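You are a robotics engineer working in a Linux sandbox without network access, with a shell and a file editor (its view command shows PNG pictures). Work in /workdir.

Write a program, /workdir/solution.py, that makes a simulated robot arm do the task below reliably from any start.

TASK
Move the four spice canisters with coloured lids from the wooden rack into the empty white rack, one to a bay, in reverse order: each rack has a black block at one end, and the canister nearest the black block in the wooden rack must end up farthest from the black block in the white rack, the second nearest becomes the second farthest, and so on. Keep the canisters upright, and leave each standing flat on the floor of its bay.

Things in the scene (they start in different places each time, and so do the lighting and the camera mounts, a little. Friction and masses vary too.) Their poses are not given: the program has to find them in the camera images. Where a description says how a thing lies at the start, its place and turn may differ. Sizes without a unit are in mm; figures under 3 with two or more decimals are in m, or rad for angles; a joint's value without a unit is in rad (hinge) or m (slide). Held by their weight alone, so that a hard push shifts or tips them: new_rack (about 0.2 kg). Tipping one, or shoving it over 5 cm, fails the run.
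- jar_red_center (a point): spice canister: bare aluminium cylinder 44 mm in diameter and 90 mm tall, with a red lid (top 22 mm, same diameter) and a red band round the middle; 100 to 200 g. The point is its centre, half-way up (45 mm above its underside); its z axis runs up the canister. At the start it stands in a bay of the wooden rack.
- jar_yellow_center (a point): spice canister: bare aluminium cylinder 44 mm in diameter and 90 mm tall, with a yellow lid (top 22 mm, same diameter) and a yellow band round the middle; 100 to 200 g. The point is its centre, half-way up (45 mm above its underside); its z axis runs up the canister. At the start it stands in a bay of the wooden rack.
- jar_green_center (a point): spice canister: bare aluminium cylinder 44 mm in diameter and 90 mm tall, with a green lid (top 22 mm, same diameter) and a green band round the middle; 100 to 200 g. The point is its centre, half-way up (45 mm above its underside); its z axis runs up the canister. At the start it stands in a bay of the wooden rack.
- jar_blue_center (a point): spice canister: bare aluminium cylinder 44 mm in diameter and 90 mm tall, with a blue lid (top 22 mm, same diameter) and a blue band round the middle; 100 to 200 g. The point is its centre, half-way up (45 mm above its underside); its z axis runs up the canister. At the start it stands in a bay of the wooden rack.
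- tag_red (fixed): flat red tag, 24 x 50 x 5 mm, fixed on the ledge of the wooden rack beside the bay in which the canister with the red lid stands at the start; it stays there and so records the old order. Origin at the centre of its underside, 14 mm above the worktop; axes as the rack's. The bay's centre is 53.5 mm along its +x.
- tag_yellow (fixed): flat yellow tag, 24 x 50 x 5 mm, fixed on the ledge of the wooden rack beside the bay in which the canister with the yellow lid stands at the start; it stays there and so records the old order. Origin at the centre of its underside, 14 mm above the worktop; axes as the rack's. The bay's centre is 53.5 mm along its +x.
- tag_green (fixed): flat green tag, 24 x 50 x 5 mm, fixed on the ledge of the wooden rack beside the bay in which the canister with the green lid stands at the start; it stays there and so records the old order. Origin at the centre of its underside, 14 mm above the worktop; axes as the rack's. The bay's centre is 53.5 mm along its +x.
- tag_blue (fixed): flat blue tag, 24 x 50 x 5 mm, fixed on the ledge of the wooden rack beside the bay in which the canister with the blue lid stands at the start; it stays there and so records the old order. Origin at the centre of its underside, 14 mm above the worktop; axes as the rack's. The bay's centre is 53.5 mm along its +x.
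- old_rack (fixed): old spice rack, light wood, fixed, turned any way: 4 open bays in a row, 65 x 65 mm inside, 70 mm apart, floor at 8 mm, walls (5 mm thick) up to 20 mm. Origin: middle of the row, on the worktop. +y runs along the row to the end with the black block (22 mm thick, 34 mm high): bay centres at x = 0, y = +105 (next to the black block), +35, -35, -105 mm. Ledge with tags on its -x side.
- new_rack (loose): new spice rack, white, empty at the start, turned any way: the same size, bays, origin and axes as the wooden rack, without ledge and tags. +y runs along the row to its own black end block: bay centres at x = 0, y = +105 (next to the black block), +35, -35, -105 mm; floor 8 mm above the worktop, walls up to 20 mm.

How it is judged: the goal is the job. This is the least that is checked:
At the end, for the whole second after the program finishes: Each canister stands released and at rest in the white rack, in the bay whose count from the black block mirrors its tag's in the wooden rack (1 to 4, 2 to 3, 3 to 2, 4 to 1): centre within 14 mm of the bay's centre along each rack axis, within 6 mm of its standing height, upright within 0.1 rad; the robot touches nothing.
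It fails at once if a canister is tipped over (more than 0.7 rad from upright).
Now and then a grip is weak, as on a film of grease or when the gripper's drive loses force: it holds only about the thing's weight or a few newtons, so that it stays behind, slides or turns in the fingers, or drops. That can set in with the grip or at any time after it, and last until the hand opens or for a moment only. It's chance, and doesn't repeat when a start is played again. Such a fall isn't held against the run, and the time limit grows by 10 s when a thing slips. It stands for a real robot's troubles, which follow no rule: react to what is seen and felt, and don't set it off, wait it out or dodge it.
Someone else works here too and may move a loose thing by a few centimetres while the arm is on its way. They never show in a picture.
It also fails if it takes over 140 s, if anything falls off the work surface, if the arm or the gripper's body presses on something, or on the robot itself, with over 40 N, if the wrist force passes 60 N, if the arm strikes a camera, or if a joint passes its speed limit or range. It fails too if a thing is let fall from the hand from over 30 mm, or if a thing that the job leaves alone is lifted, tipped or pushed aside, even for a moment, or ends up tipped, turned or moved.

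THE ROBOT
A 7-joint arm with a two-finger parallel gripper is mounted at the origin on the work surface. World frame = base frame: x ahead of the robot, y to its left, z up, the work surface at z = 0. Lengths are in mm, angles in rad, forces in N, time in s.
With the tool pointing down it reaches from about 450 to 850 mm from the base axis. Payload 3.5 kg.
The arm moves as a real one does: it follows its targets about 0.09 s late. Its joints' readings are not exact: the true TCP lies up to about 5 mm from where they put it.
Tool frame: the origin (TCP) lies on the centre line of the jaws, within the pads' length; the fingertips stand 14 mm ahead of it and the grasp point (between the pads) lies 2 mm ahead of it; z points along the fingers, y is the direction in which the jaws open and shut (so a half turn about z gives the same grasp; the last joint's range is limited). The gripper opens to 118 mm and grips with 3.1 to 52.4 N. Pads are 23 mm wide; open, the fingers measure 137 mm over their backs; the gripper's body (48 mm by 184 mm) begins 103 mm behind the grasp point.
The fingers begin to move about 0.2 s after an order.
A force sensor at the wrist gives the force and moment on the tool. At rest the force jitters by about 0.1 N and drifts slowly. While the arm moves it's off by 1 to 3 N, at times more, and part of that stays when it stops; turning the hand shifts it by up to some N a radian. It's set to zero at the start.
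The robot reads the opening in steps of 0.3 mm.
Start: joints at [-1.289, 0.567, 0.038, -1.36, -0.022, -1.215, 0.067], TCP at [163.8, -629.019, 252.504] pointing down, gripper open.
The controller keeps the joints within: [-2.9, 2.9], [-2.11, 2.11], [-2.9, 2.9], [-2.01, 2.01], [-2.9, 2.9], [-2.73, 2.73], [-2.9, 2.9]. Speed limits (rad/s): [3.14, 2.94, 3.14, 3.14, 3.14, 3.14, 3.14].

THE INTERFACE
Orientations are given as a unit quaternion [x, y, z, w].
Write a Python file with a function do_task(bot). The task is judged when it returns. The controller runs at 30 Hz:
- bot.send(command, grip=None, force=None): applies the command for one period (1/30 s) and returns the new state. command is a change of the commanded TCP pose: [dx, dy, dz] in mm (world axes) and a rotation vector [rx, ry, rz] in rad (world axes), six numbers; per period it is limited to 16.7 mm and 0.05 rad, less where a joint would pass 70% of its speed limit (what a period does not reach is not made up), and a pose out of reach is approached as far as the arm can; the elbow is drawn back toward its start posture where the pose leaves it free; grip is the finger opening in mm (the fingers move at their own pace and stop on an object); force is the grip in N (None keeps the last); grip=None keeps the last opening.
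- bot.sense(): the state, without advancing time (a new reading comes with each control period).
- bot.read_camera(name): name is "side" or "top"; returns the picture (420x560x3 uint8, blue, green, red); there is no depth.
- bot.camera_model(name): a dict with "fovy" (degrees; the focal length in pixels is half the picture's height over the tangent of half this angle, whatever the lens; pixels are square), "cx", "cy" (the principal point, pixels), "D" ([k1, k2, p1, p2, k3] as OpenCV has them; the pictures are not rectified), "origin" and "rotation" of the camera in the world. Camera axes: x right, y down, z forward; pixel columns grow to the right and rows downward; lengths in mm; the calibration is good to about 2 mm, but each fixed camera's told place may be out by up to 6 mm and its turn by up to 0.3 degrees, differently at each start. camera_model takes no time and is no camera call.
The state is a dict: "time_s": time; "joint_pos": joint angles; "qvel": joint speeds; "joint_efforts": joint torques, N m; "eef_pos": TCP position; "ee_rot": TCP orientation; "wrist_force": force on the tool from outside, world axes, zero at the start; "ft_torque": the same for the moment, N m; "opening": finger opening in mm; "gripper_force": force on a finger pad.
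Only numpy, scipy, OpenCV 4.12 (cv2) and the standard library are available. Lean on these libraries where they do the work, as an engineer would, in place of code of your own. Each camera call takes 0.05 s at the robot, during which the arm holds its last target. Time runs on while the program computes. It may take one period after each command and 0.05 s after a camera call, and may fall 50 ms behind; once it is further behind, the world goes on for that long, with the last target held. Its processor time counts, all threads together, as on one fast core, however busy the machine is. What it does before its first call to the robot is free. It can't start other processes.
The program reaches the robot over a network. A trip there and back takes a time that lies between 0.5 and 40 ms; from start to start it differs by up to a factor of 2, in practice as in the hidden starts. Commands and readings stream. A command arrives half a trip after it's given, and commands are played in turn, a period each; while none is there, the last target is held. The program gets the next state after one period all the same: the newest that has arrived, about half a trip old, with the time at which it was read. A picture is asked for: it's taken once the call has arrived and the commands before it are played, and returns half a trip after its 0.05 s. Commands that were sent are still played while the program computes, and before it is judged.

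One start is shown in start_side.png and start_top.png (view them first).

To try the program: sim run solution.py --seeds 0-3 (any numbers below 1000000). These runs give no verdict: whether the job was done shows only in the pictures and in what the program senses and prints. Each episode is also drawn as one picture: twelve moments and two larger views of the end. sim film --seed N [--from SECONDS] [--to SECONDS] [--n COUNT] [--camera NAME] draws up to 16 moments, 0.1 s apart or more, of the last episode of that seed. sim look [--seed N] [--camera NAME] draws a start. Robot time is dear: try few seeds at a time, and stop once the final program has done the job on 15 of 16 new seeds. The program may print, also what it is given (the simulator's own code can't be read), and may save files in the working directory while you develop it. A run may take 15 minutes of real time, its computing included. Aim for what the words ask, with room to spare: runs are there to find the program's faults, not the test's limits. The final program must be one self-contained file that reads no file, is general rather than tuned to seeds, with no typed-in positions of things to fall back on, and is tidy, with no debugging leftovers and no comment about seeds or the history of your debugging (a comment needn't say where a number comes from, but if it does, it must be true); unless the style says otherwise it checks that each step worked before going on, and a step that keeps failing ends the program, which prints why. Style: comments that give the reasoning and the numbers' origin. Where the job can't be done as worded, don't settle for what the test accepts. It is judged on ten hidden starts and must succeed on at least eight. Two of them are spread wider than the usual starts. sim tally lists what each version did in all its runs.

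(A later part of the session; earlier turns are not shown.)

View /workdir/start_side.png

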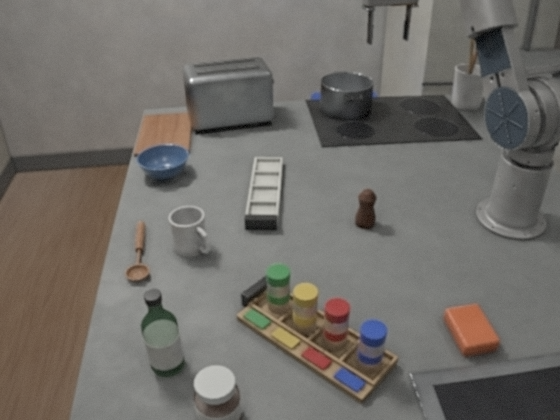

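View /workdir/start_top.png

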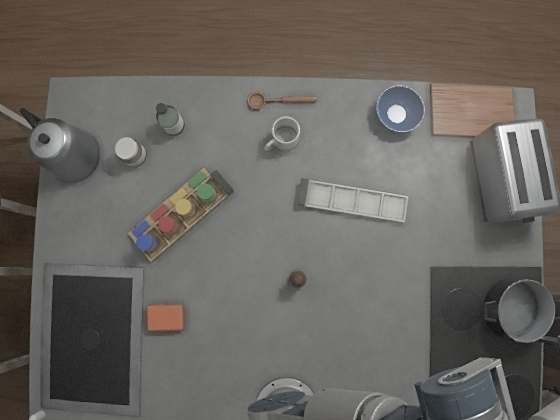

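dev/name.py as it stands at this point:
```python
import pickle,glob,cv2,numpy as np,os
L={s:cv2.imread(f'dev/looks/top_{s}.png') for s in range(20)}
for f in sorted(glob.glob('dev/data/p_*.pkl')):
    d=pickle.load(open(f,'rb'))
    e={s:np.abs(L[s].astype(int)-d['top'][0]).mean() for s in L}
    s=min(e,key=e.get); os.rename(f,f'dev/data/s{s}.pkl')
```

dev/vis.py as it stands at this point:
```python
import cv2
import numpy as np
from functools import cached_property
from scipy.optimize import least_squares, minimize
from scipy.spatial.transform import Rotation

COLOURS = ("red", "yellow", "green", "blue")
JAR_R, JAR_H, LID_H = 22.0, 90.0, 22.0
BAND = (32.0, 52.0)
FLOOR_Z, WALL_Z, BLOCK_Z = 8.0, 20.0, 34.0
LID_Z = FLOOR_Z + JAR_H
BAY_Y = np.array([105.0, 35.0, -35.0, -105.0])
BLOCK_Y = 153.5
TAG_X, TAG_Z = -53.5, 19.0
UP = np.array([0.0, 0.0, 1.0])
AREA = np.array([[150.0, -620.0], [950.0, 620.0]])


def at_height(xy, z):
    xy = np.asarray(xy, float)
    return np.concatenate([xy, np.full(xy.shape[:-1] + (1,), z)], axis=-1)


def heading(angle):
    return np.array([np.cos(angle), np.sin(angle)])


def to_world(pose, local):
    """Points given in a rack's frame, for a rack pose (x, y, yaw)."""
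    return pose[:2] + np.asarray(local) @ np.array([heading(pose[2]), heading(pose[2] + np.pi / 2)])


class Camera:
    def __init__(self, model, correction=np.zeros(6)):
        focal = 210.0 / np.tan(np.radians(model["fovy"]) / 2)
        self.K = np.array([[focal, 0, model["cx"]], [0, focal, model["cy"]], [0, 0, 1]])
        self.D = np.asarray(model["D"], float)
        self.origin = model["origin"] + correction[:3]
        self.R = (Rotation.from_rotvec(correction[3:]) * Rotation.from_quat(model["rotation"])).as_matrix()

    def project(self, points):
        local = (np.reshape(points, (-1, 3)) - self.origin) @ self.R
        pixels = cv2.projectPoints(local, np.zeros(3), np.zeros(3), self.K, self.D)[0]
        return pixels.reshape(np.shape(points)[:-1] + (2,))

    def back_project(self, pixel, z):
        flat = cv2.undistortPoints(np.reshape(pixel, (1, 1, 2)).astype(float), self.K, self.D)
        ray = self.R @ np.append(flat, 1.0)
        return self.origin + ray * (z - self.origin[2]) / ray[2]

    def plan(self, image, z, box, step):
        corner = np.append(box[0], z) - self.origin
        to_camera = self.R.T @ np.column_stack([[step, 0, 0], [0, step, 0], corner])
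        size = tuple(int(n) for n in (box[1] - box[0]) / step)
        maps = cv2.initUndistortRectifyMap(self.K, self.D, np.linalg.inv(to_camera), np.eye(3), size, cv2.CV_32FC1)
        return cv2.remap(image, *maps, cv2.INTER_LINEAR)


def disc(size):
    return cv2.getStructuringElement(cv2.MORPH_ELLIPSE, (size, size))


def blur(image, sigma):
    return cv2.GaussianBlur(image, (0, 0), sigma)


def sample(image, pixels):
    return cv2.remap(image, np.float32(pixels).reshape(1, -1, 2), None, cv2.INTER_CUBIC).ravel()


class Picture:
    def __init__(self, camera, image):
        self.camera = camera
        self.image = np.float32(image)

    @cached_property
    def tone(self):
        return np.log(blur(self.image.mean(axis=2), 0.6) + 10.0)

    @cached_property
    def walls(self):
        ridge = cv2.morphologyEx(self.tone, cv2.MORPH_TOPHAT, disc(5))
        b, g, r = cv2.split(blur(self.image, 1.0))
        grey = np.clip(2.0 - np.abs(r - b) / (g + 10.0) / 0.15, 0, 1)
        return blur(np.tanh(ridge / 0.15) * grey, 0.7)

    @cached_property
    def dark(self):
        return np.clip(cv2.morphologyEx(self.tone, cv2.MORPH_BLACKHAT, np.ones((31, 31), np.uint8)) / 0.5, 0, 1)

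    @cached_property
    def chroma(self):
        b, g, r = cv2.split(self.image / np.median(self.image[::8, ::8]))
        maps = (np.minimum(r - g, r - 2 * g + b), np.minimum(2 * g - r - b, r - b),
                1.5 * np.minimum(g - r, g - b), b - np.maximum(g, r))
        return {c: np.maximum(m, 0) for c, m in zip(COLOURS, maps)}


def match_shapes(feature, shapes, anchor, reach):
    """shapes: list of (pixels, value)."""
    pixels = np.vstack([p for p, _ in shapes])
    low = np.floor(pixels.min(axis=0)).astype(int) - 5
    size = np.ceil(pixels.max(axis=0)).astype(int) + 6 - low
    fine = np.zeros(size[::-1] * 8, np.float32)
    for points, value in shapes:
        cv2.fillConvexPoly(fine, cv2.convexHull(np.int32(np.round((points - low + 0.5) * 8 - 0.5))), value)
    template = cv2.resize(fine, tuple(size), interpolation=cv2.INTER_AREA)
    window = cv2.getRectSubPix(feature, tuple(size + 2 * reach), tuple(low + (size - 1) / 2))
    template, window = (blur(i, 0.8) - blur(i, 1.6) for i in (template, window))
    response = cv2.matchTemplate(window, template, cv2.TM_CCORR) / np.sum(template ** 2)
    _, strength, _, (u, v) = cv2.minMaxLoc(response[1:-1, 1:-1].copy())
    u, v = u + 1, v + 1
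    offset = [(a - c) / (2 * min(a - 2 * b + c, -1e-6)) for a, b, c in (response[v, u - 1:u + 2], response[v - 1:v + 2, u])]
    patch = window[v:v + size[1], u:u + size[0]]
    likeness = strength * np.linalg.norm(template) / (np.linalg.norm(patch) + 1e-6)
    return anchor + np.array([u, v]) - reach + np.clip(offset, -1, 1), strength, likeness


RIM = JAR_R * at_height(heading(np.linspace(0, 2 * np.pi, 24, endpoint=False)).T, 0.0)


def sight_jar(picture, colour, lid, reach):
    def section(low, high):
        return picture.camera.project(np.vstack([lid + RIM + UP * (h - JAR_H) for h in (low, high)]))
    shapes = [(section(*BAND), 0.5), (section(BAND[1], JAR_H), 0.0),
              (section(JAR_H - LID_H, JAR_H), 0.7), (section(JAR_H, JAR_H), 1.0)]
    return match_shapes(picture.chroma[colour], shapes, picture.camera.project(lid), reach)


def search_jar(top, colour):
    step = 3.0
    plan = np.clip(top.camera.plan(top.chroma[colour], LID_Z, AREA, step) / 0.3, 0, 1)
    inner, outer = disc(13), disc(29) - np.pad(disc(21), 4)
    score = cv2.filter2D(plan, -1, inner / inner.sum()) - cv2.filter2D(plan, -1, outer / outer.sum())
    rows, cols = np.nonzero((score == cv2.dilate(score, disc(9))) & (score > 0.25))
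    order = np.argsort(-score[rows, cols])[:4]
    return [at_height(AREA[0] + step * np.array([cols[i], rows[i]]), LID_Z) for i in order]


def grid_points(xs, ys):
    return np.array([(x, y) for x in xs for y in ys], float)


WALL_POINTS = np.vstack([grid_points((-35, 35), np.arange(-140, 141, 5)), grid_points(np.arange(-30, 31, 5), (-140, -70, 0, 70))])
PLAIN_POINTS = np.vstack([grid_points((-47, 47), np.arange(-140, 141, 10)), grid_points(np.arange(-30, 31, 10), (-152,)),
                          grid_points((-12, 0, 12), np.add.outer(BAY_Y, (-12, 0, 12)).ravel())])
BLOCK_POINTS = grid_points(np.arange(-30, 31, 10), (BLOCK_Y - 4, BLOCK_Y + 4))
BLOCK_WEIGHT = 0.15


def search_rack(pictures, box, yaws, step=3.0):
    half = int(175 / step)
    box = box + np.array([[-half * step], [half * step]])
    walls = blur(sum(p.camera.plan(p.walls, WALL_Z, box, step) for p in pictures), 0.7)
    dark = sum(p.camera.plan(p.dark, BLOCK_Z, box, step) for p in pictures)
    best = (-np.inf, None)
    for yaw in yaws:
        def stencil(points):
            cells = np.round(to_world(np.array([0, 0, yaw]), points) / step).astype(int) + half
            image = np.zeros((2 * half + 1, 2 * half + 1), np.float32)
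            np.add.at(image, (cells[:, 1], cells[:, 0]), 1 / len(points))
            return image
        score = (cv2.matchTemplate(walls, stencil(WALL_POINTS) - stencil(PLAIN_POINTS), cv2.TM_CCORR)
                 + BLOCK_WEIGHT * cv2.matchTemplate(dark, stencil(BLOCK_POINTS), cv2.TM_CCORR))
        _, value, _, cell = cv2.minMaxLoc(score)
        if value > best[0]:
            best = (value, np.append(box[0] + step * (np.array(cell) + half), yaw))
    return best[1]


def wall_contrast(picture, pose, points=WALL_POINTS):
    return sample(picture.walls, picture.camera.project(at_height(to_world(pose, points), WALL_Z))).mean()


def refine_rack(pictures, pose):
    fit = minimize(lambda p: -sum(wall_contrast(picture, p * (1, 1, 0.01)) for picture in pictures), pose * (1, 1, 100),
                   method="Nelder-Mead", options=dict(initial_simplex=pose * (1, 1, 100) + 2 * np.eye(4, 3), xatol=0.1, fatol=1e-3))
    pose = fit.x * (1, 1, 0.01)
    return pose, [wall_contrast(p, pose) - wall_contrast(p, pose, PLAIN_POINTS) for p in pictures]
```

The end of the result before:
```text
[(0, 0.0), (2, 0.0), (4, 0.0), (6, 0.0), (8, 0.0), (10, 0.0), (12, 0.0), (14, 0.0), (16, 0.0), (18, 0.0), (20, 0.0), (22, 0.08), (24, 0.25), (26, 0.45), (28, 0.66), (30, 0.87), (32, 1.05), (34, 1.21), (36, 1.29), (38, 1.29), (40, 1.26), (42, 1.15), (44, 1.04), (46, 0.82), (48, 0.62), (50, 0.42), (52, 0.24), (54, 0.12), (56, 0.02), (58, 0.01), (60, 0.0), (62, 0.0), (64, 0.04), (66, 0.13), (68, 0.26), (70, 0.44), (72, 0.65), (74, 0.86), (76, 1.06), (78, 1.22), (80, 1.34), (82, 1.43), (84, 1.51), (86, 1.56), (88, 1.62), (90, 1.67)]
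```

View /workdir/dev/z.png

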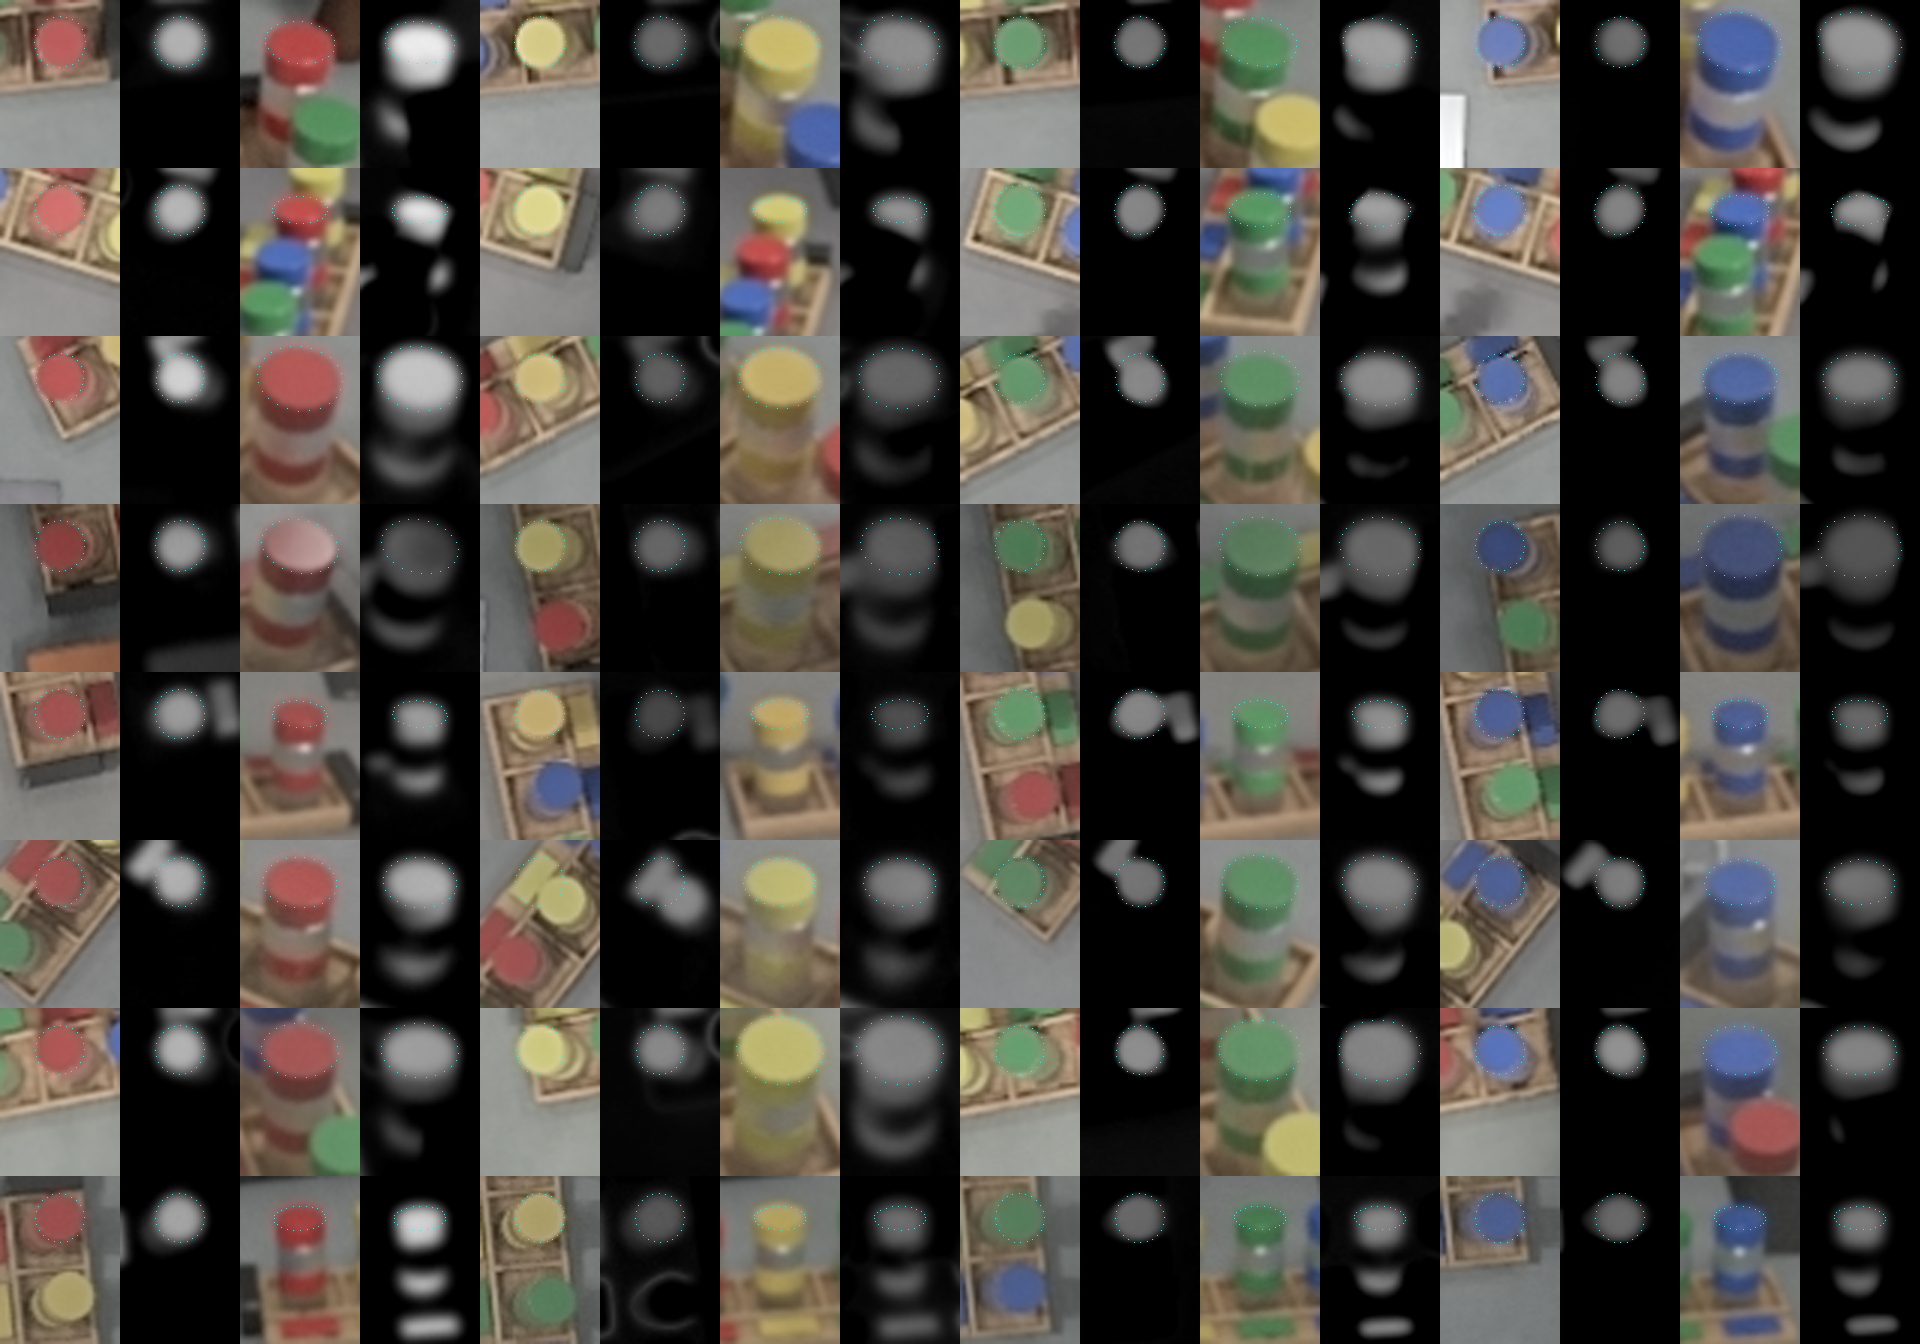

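```bash
cd /workdir; sed -i 's/^BAND = .*/BAND = (27.0, 47.0)/' dev/vis.py; cat > dev/t3.py <<'E'
import sys,pickle,time; sys.path.insert(0,'dev')
from vis import *
import vis
np.set_printoptions(precision=2,suppress=True,linewidth=200)
def ms(feature, shapes, anchor, reach, tb, s1,s2):
    pixels = np.vstack([p for p, _ in shapes])
    low = np.floor(pixels.min(axis=0)).astype(int) - 7
    size = np.ceil(pixels.max(axis=0)).astype(int) + 8 - low
    fine = np.zeros(size[::-1] * 8, np.float32)
    for points, value in shapes:
        cv2.fillConvexPoly(fine, cv2.convexHull(np.int32(np.round((points - low + 0.5) * 8 - 0.5))), value)
    template = blur(cv2.resize(fine, tuple(size), interpolation=cv2.INTER_AREA),tb)
    window = cv2.getRectSubPix(feature, tuple(size + 2 * reach), tuple(low + (size - 1) / 2))
    template, window = (blur(i, s1) - blur(i, s2) for i in (template, window))
    response = cv2.matchTemplate(window, template, cv2.TM_CCORR) / np.sum(template ** 2)
    _, strength, _, (u, v) = cv2.minMaxLoc(response[1:-1, 1:-1].copy())
    u, v = u + 1, v + 1
    offset = [(a - c) / (2 * min(a - 2 * b + c, -1e-6)) for a, b, c in (response[v, u - 1:u + 2], response[v - 1:v + 2, u])]
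    patch = window[v:v + size[1], u:u + size[0]]
    likeness = strength * np.linalg.norm(template) / (np.linalg.norm(patch) + 1e-6)
    return anchor + np.array([u, v]) - reach + np.clip(offset, -1, 1), strength, likeness
R48=JAR_R * at_height(heading(np.linspace(0, 2 * np.pi, 48, endpoint=False)).T, 0.0)
def rim(p,pix,cw,sat,h):
    l=p.camera.back_project(pix,LID_Z); q=p.camera.project(l+R48)
    t=np.roll(q,1,0)-np.roll(q,-1,0); n=t[:,::-1]*[1,-1]; n/=np.linalg.norm(n,axis=1)[:,None]
    g=np.arange(-1.5,1.51,.1); sh=grid_points(g,g)
    Y=cv2.cvtColor(blur(p.image,.5),cv2.COLOR_BGR2YCrCb)*np.float32([1,cw,cw])
    a,b=(cv2.remap(Y,np.float32(sh[:,None]+q+k*n),None,cv2.INTER_CUBIC) for k in(h,-h))
    sc=np.log1p(np.linalg.norm(a-b,axis=2)/sat).mean(1)
    return pix+sh[sc.argmax()]
D=[]
for s in range(16):
    d=pickle.load(open(f'dev/data/s{s}.pkl','rb'))
    P=[Picture(Camera(d[c+'_m']),np.mean(d[c],0)) for c in('top','side')]
    r=search_rack(P[:1],AREA,np.radians(np.arange(0,360,4)),4.0); r,q=refine_rack(P[:1],r)
    r2=search_rack(P[1:],r[:2]+[[-24],[24]],r[2:]); r2,q2=refine_rack(P[1:],r2)
    D.append((d,P,[search_jar(P[0],c)[0] for c in COLOURS],r,r2))
def ev(name,par,rp=None):
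    vis.match_shapes=lambda *a:ms(*a,*par)
    E=[];lk=[];C=[]
    for d,P,L,r,r2 in D:
        obs=[]
        for c,l in zip(COLOURS,L):
            o=[]
            for p,re in zip(P,(3,10)):
                a=sight_jar(p,c,l,re); lk.append(a[2]); px=a[0] if rp is None else rim(p,a[0],*rp); l=p.camera.back_project(px,LID_Z); o.append(px)
            obs.append((LID_Z,*o))
        for y in(105,-105): obs.append((WALL_Z,*[p.camera.project(at_height(to_world(k,[0,y]),WALL_Z)) for p,k in zip(P,(r,r2))]))
        sg=np.tile([3.5]*3+[.003]*3,2)
        def f(x):
            a,b=Camera(d['top_m'],(x*sg)[:6]),Camera(d['side_m'],(x*sg)[6:])
            return np.r_[np.concatenate([(b.back_project(v,z)-a.back_project(u,z))[:2] for z,u,v in obs])/1.,x]
        o=least_squares(f,np.zeros(12)); E.append(o.fun[:12].reshape(6,2)); C.append(o.cost)
    E=np.array(E); lk=np.reshape(lk,(-1,2)); print(name,par,rp,'lid rms',np.sqrt((E[:,:4]**2).mean((0,1))),'max',np.abs(E[:,:4]).max((0,1)),'rack',np.sqrt((E[:,4:]**2).mean((0,1))),E[:,4:].mean((0,1)),'cost',np.mean(C).round(1),'like',lk.min(0),lk.mean(0))
for par in[(.1,.8,1.6),(1.2,.8,1.6),(1.2,1,2.5),(.8,.5,1)]: ev('',par)
for rp in[(1,10,.6),(2,10,.6),(0,10,.6),(1,30,.6),(1,4,.6),(1,10,1),(3,20,.7)]: ev('',(1.2,.8,1.6),rp)
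E
python3 dev/t3.py
```

```text
 (0.1, 0.8, 1.6) None lid rms [1.87 2.35] max [11.7  15.39] rack [0.7  0.74] [-0.08  0.02] cost 20.8 like [0.31 0.4 ] [0.59 0.55]
 (1.2, 0.8, 1.6) None lid rms [1.88 2.36] max [11.83 15.49] rack [0.68 0.73] [-0.09  0.01] cost 20.9 like [0.4  0.51] [0.71 0.7 ]
 (1.2, 1, 2.5) None lid rms [1.87 2.38] max [11.77 15.57] rack [0.66 0.72] [-0.11 -0.01] cost 20.9 like [0.47 0.59] [0.76 0.77]
 (0.8, 0.5, 1) None lid rms [1.91 2.45] max [11.91 15.66] rack [0.72 0.76] [-0.06  0.04] cost 22.2 like [0.24 0.33] [0.56 0.5 ]
 (1.2, 0.8, 1.6) (1, 10, 0.6) lid rms [1.99 2.65] max [11.  14.6] rack [0.68 0.93] [ 0.03 -0.26] cost 25.0 like [0.4  0.51] [0.71 0.7 ]
 (1.2, 0.8, 1.6) (2, 10, 0.6) lid rms [1.97 2.58] max [10.83 14.81] rack [0.66 0.85] [-0.01 -0.24] cost 24.0 like [0.4  0.51] [0.71 0.7 ]
 (1.2, 0.8, 1.6) (0, 10, 0.6) lid rms [1.92 2.86] max [10.03 15.34] rack [0.7  0.96] [ 0.03 -0.3 ] cost 27.3 like [0.4  0.51] [0.71 0.7 ]
 (1.2, 0.8, 1.6) (1, 30, 0.6) lid rms [1.86 2.84] max [10.05 15.32] rack [0.7 0.9] [ 0.05 -0.29] cost 26.3 like [0.4  0.51] [0.71 0.7 ]
 (1.2, 0.8, 1.6) (1, 4, 0.6) lid rms [2.   2.61] max [11.  14.6] rack [0.69 0.93] [ 0.   -0.27] cost 24.9 like [0.4  0.51] [0.71 0.7 ]
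 (1.2, 0.8, 1.6) (1, 10, 1) lid rms [2.1  2.75] max [11.81 15.2 ] rack [0.67 0.97] [ 0.04 -0.26] cost 27.4 like [0.4  0.51] [0.71 0.7 ]
 (1.2, 0.8, 1.6) (3, 20, 0.7) lid rms [1.96 2.48] max [11.99 15.84] rack [0.6  0.84] [-0.01 -0.26] cost 22.8 like [0.4  0.51] [0.71 0.7 ]
```

```bash
cd /workdir; sed -i 's/\[search_jar(P\[0\],c)\[0\] for c in COLOURS\]/[(lambda l:P[0].camera.back_project(sight_jar(P[0],c,l,3)[0],LID_Z))(max(search_jar(P[0],c),key=lambda l:sight_jar(P[0],c,l,3)[2])) for c in COLOURS]/' dev/t3.py; python3 dev/t3.py
```

```text
 (0.1, 0.8, 1.6) None lid rms [0.76 0.84] max [2.39 3.02] rack [0.65 0.63] [-0.18 -0.02] cost 5.0 like [0.41 0.4 ] [0.61 0.56]
 (1.2, 0.8, 1.6) None lid rms [0.75 0.81] max [2.28 2.48] rack [0.64 0.62] [-0.19 -0.04] cost 4.9 like [0.52 0.51] [0.72 0.7 ]
 (1.2, 1, 2.5) None lid rms [0.74 0.81] max [2.39 2.08] rack [0.61 0.62] [-0.22 -0.05] cost 4.8 like [0.54 0.59] [0.77 0.77]
 (0.8, 0.5, 1) None lid rms [0.76 0.96] max [2.44 3.66] rack [0.66 0.64] [-0.16 -0.01] cost 5.5 like [0.33 0.33] [0.58 0.5 ]
 (1.2, 0.8, 1.6) (1, 10, 0.6) lid rms [1.19 1.65] max [2.93 4.13] rack [0.71 0.88] [-0.04 -0.29] cost 11.6 like [0.52 0.51] [0.72 0.7 ]
 (1.2, 0.8, 1.6) (2, 10, 0.6) lid rms [1.18 1.43] max [3.56 3.89] rack [0.68 0.81] [-0.07 -0.28] cost 9.9 like [0.52 0.51] [0.72 0.7 ]
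 (1.2, 0.8, 1.6) (0, 10, 0.6) lid rms [1.34 1.83] max [3.6  4.32] rack [0.71 0.95] [-0.03 -0.34] cost 13.9 like [0.52 0.51] [0.72 0.7 ]
 (1.2, 0.8, 1.6) (1, 30, 0.6) lid rms [1.19 1.75] max [2.75 4.32] rack [0.68 0.91] [-0.02 -0.33] cost 12.3 like [0.52 0.51] [0.72 0.7 ]
 (1.2, 0.8, 1.6) (1, 4, 0.6) lid rms [1.16 1.57] max [2.82 3.37] rack [0.72 0.88] [-0.05 -0.29] cost 10.9 like [0.52 0.51] [0.72 0.7 ]
 (1.2, 0.8, 1.6) (1, 10, 1) lid rms [1.25 1.69] max [3.36 3.89] rack [0.69 0.92] [-0.02 -0.29] cost 12.2 like [0.52 0.5 ] [0.72 0.7 ]
 (1.2, 0.8, 1.6) (3, 20, 0.7) lid rms [0.93 1.02] max [2.68 2.72] rack [0.62 0.78] [-0.08 -0.29] cost 6.6 like [0.52 0.51] [0.72 0.7 ]
```

```bash
cd /workdir; python3 - <<'E'
s=open('dev/vis.py').read()
s=s.replace("astype(int) - 5","astype(int) - 7").replace("astype(int) + 6","astype(int) + 8").replace("template = cv2.resize(fine, tuple(size), interpolation=cv2.INTER_AREA)","template = blur(cv2.resize(fine, tuple(size), interpolation=cv2.INTER_AREA), 1.2)").replace("blur(i, 0.8) - blur(i, 1.6)","blur(i, 1.0) - blur(i, 2.5)")
open('dev/vis.py','w').write(s)
E
cat > dev/t4.py <<'E'
import sys,pickle,time; sys.path.insert(0,'dev')
from vis import *
from scipy import ndimage
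np.set_printoptions(precision=2,suppress=True,linewidth=200)
d=pickle.load(open('dev/data/s0.pkl','rb')); T,S=Camera(d['top_m']),Camera(d['side_m'])
for n,a,b in[('mill',(273,265),(360,206)),('bottle',(141,117),(158,302)),('mug',(274,124),(179,215)),('wjar',(114,144),(195,388)),('toaster',(484,116),(187,74))]:
    print(n,least_squares(lambda p:np.r_[T.project(p)-a,S.project(p)-b],[500,0,100.]).x)
ms=[pickle.load(open(f'dev/data/s{s}.pkl','rb'))['top_m'] for s in range(16)]
m=dict(ms[0]); m['origin']=np.mean([k['origin'] for k in ms],0); m['rotation']=Rotation.from_quat([k['rotation'] for k in ms]).mean().as_quat()
tiles=[];St=[]
for s in range(120):
    p=Picture(Camera(ms[s] if s<16 else m),cv2.imread(f'dev/looks/top_{s}.png'))
    r=search_rack([p],AREA,np.radians(np.arange(0,360,4)),4.0); r,q=refine_rack([p],r)
    L=[];lk=[];nx=[]
    for c in COLOURS:
        o=sorted([sight_jar(p,c,l,3) for l in search_jar(p,c)],key=lambda a:-a[2]); L.append(p.camera.back_project(o[0][0],LID_Z)); lk.append(o[0][2]); nx.append(o[1][2] if len(o)>1 else 0)
    L=np.array(L)[:,:2]; u=np.linalg.svd(L-L.mean(0))[2]; t=(L-L.mean(0))@u.T; e=np.abs(np.c_[np.sort(t[:,0])-BAY_Y[::-1],t[:,1]]).max()
    rb=np.linalg.norm(to_world(r,grid_points([0],BAY_Y)),axis=1); rj=np.linalg.norm(L,axis=1)
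    St.append([q[0],min(lk),max(nx),(np.array(lk)-nx).min(),e,rb.min(),rb.max(),np.linalg.norm(r[:2]),rj.min(),rj.max(),np.linalg.norm(L.mean(0))])
    im=np.log(blur(p.image,1.0)+10); g=np.hypot(cv2.Sobel(p.tone,-1,1,0),cv2.Sobel(p.tone,-1,0,1))/8
    hue=im-im.mean(2,keepdims=True); hue=np.linalg.norm(hue-np.median(hue[100:330,120:440],(0,1)),axis=2)
    raw=np.uint8((g>0.07)|(hue>0.12)|(p.walls>0.45))
    mask=ndimage.binary_fill_holes(cv2.morphologyEx(raw,cv2.MORPH_CLOSE,disc(5))[80:400,80:480])
    v=p.image.astype('u1').copy(); w=v[80:400,80:480]; w[mask]=w[mask]//2+[0,0,127]
    cv2.circle(v,tuple(np.int32(p.camera.project(at_height(to_world(r,[0,BLOCK_Y]),34)))),4,(0,255,0),-1)
    tiles.append(v[80:330,80:480])
St=np.array(St); print('q like next gap e rbmin rbmax rc rjmin rjmax rc');print(np.percentile(St,[0,5,25,50,95,100],axis=0))
cv2.imwrite('dev/z.png',np.vstack([np.hstack(tiles[i:i+5]) for i in range(0,40,5)]))
E
python3 dev/t4.py
```

View /workdir/dev/z.png

```text
mill [388.28  18.06  90.11]
bottle [764.53 353.34 162.05]
mug [764.87  13.21  81.48]
wjar [714.11 449.93  82.33]
toaster [ 765.7  -525.71  187.14]
q like next gap e rbmin rbmax rc rjmin rjmax rc
[[  0.35   0.33   0.33   0.04   1.13 339.06 481.   440.9  422.87 516.46 483.4 ]
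 [  0.46   0.61   0.35   0.22   1.9  395.87 515.8  461.55 440.   540.04 503.86]
 [  0.53   0.69   0.41   0.29   2.83 472.96 599.55 528.32 474.63 613.12 538.64]
 [  0.57   0.74   0.45   0.33   3.65 526.4  660.11 583.79 508.87 662.4  581.83]
 [  0.66   0.83   0.49   0.39   5.79 646.88 752.68 678.88 620.82 718.14 648.37]
 [  0.74   0.88   0.53   0.45 310.42 701.15 790.37 711.37 648.79 899.02 677.87]]
```

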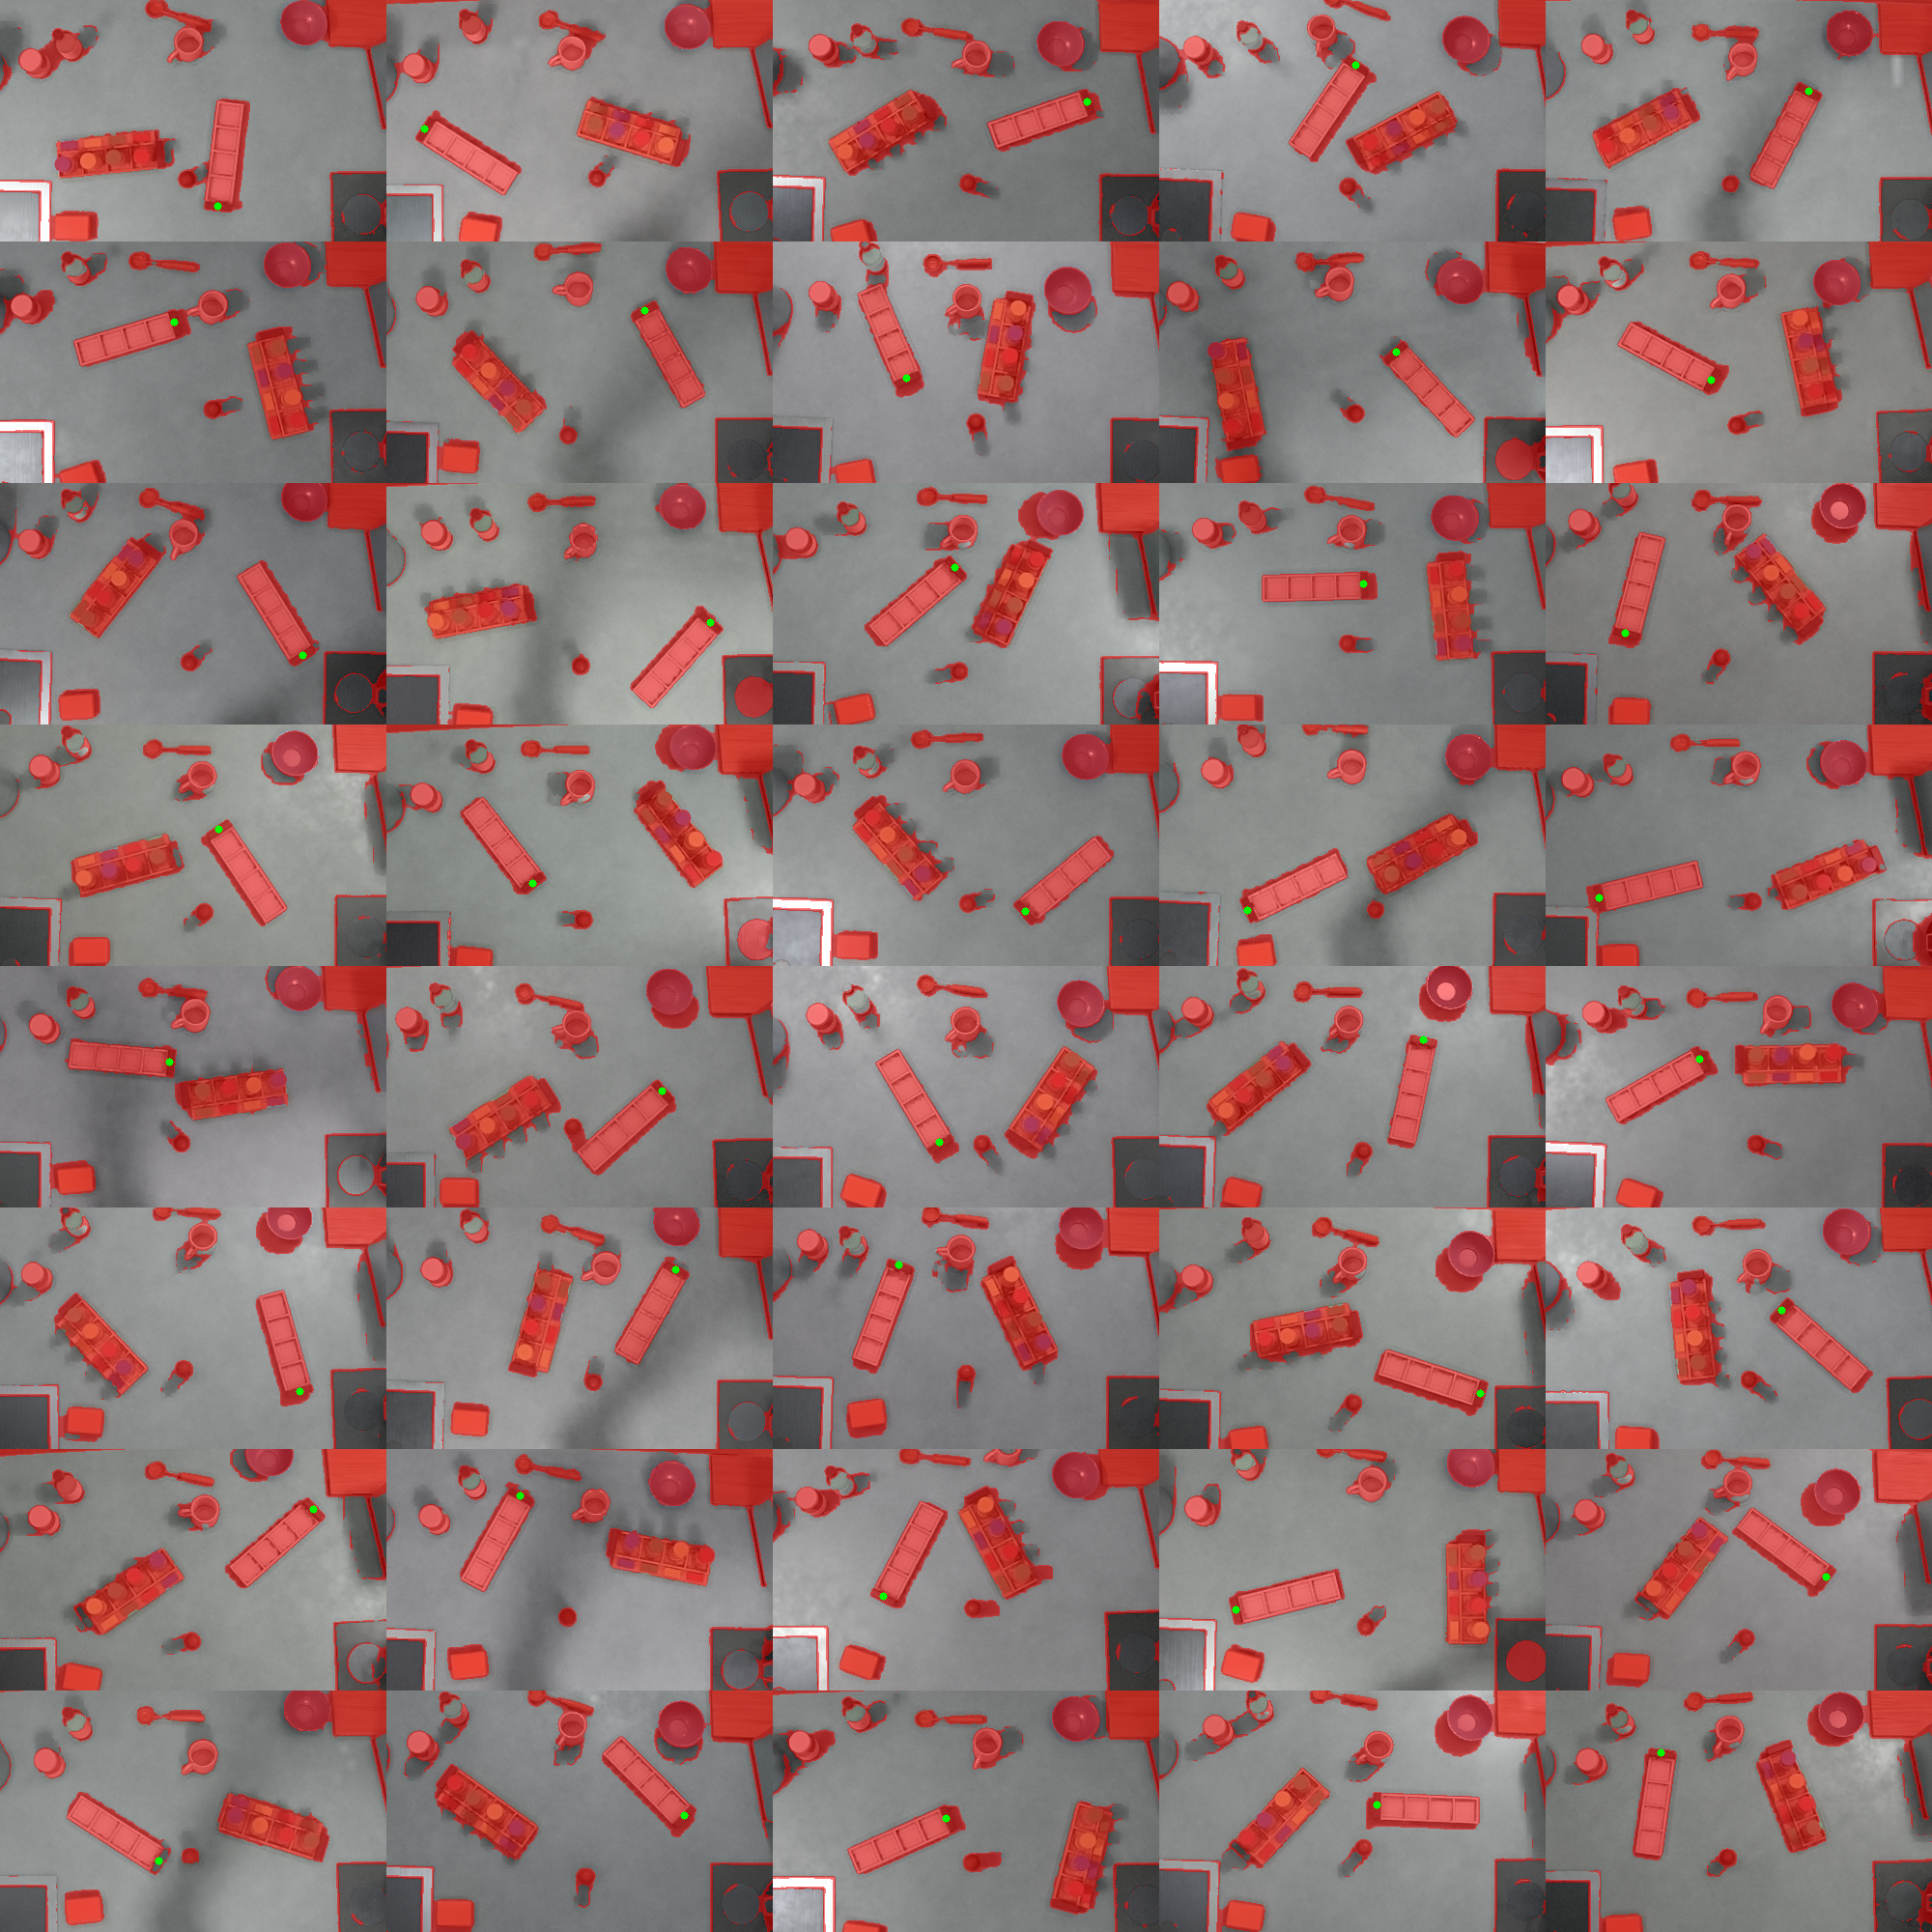

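```bash
cd /workdir; cat >> dev/t4.py <<'E'
b=list(np.argsort(St[:,1])[:4])+list(np.argsort(St[:,0])[:2]); print(b,St[b])
cv2.imwrite('dev/z.png',np.vstack([np.hstack([cv2.imread(f'dev/looks/{c}_{s}.png') for s in bb]) for bb in(b[:3],b[3:]) for c in('top','side')]))
E
python3 dev/t4.py | tail -6
```

View /workdir/dev/z.png

```text
[np.int64(112), np.int64(4), np.int64(10), np.int64(83), np.int64(70), np.int64(102)] [[  0.49   0.33   0.34   0.04 310.42 579.88 763.55 669.78 615.29 899.02 663.06]
 [  0.57   0.48   0.38   0.12   4.28 417.99 620.68 518.61 597.34 607.73 598.72]
 [  0.62   0.53   0.49   0.1    2.29 519.75 630.72 568.29 555.92 666.82 603.93]
 [  0.62   0.56   0.35   0.22   4.27 538.56 559.67 540.53 463.8  672.38 565.57]
 [  0.35   0.68   0.41   0.32   3.2  595.25 691.1  636.36 539.74 681.97 605.75]
 [  0.36   0.7    0.42   0.28   3.57 545.8  714.17 626.85 496.75 700.72 598.57]]
```

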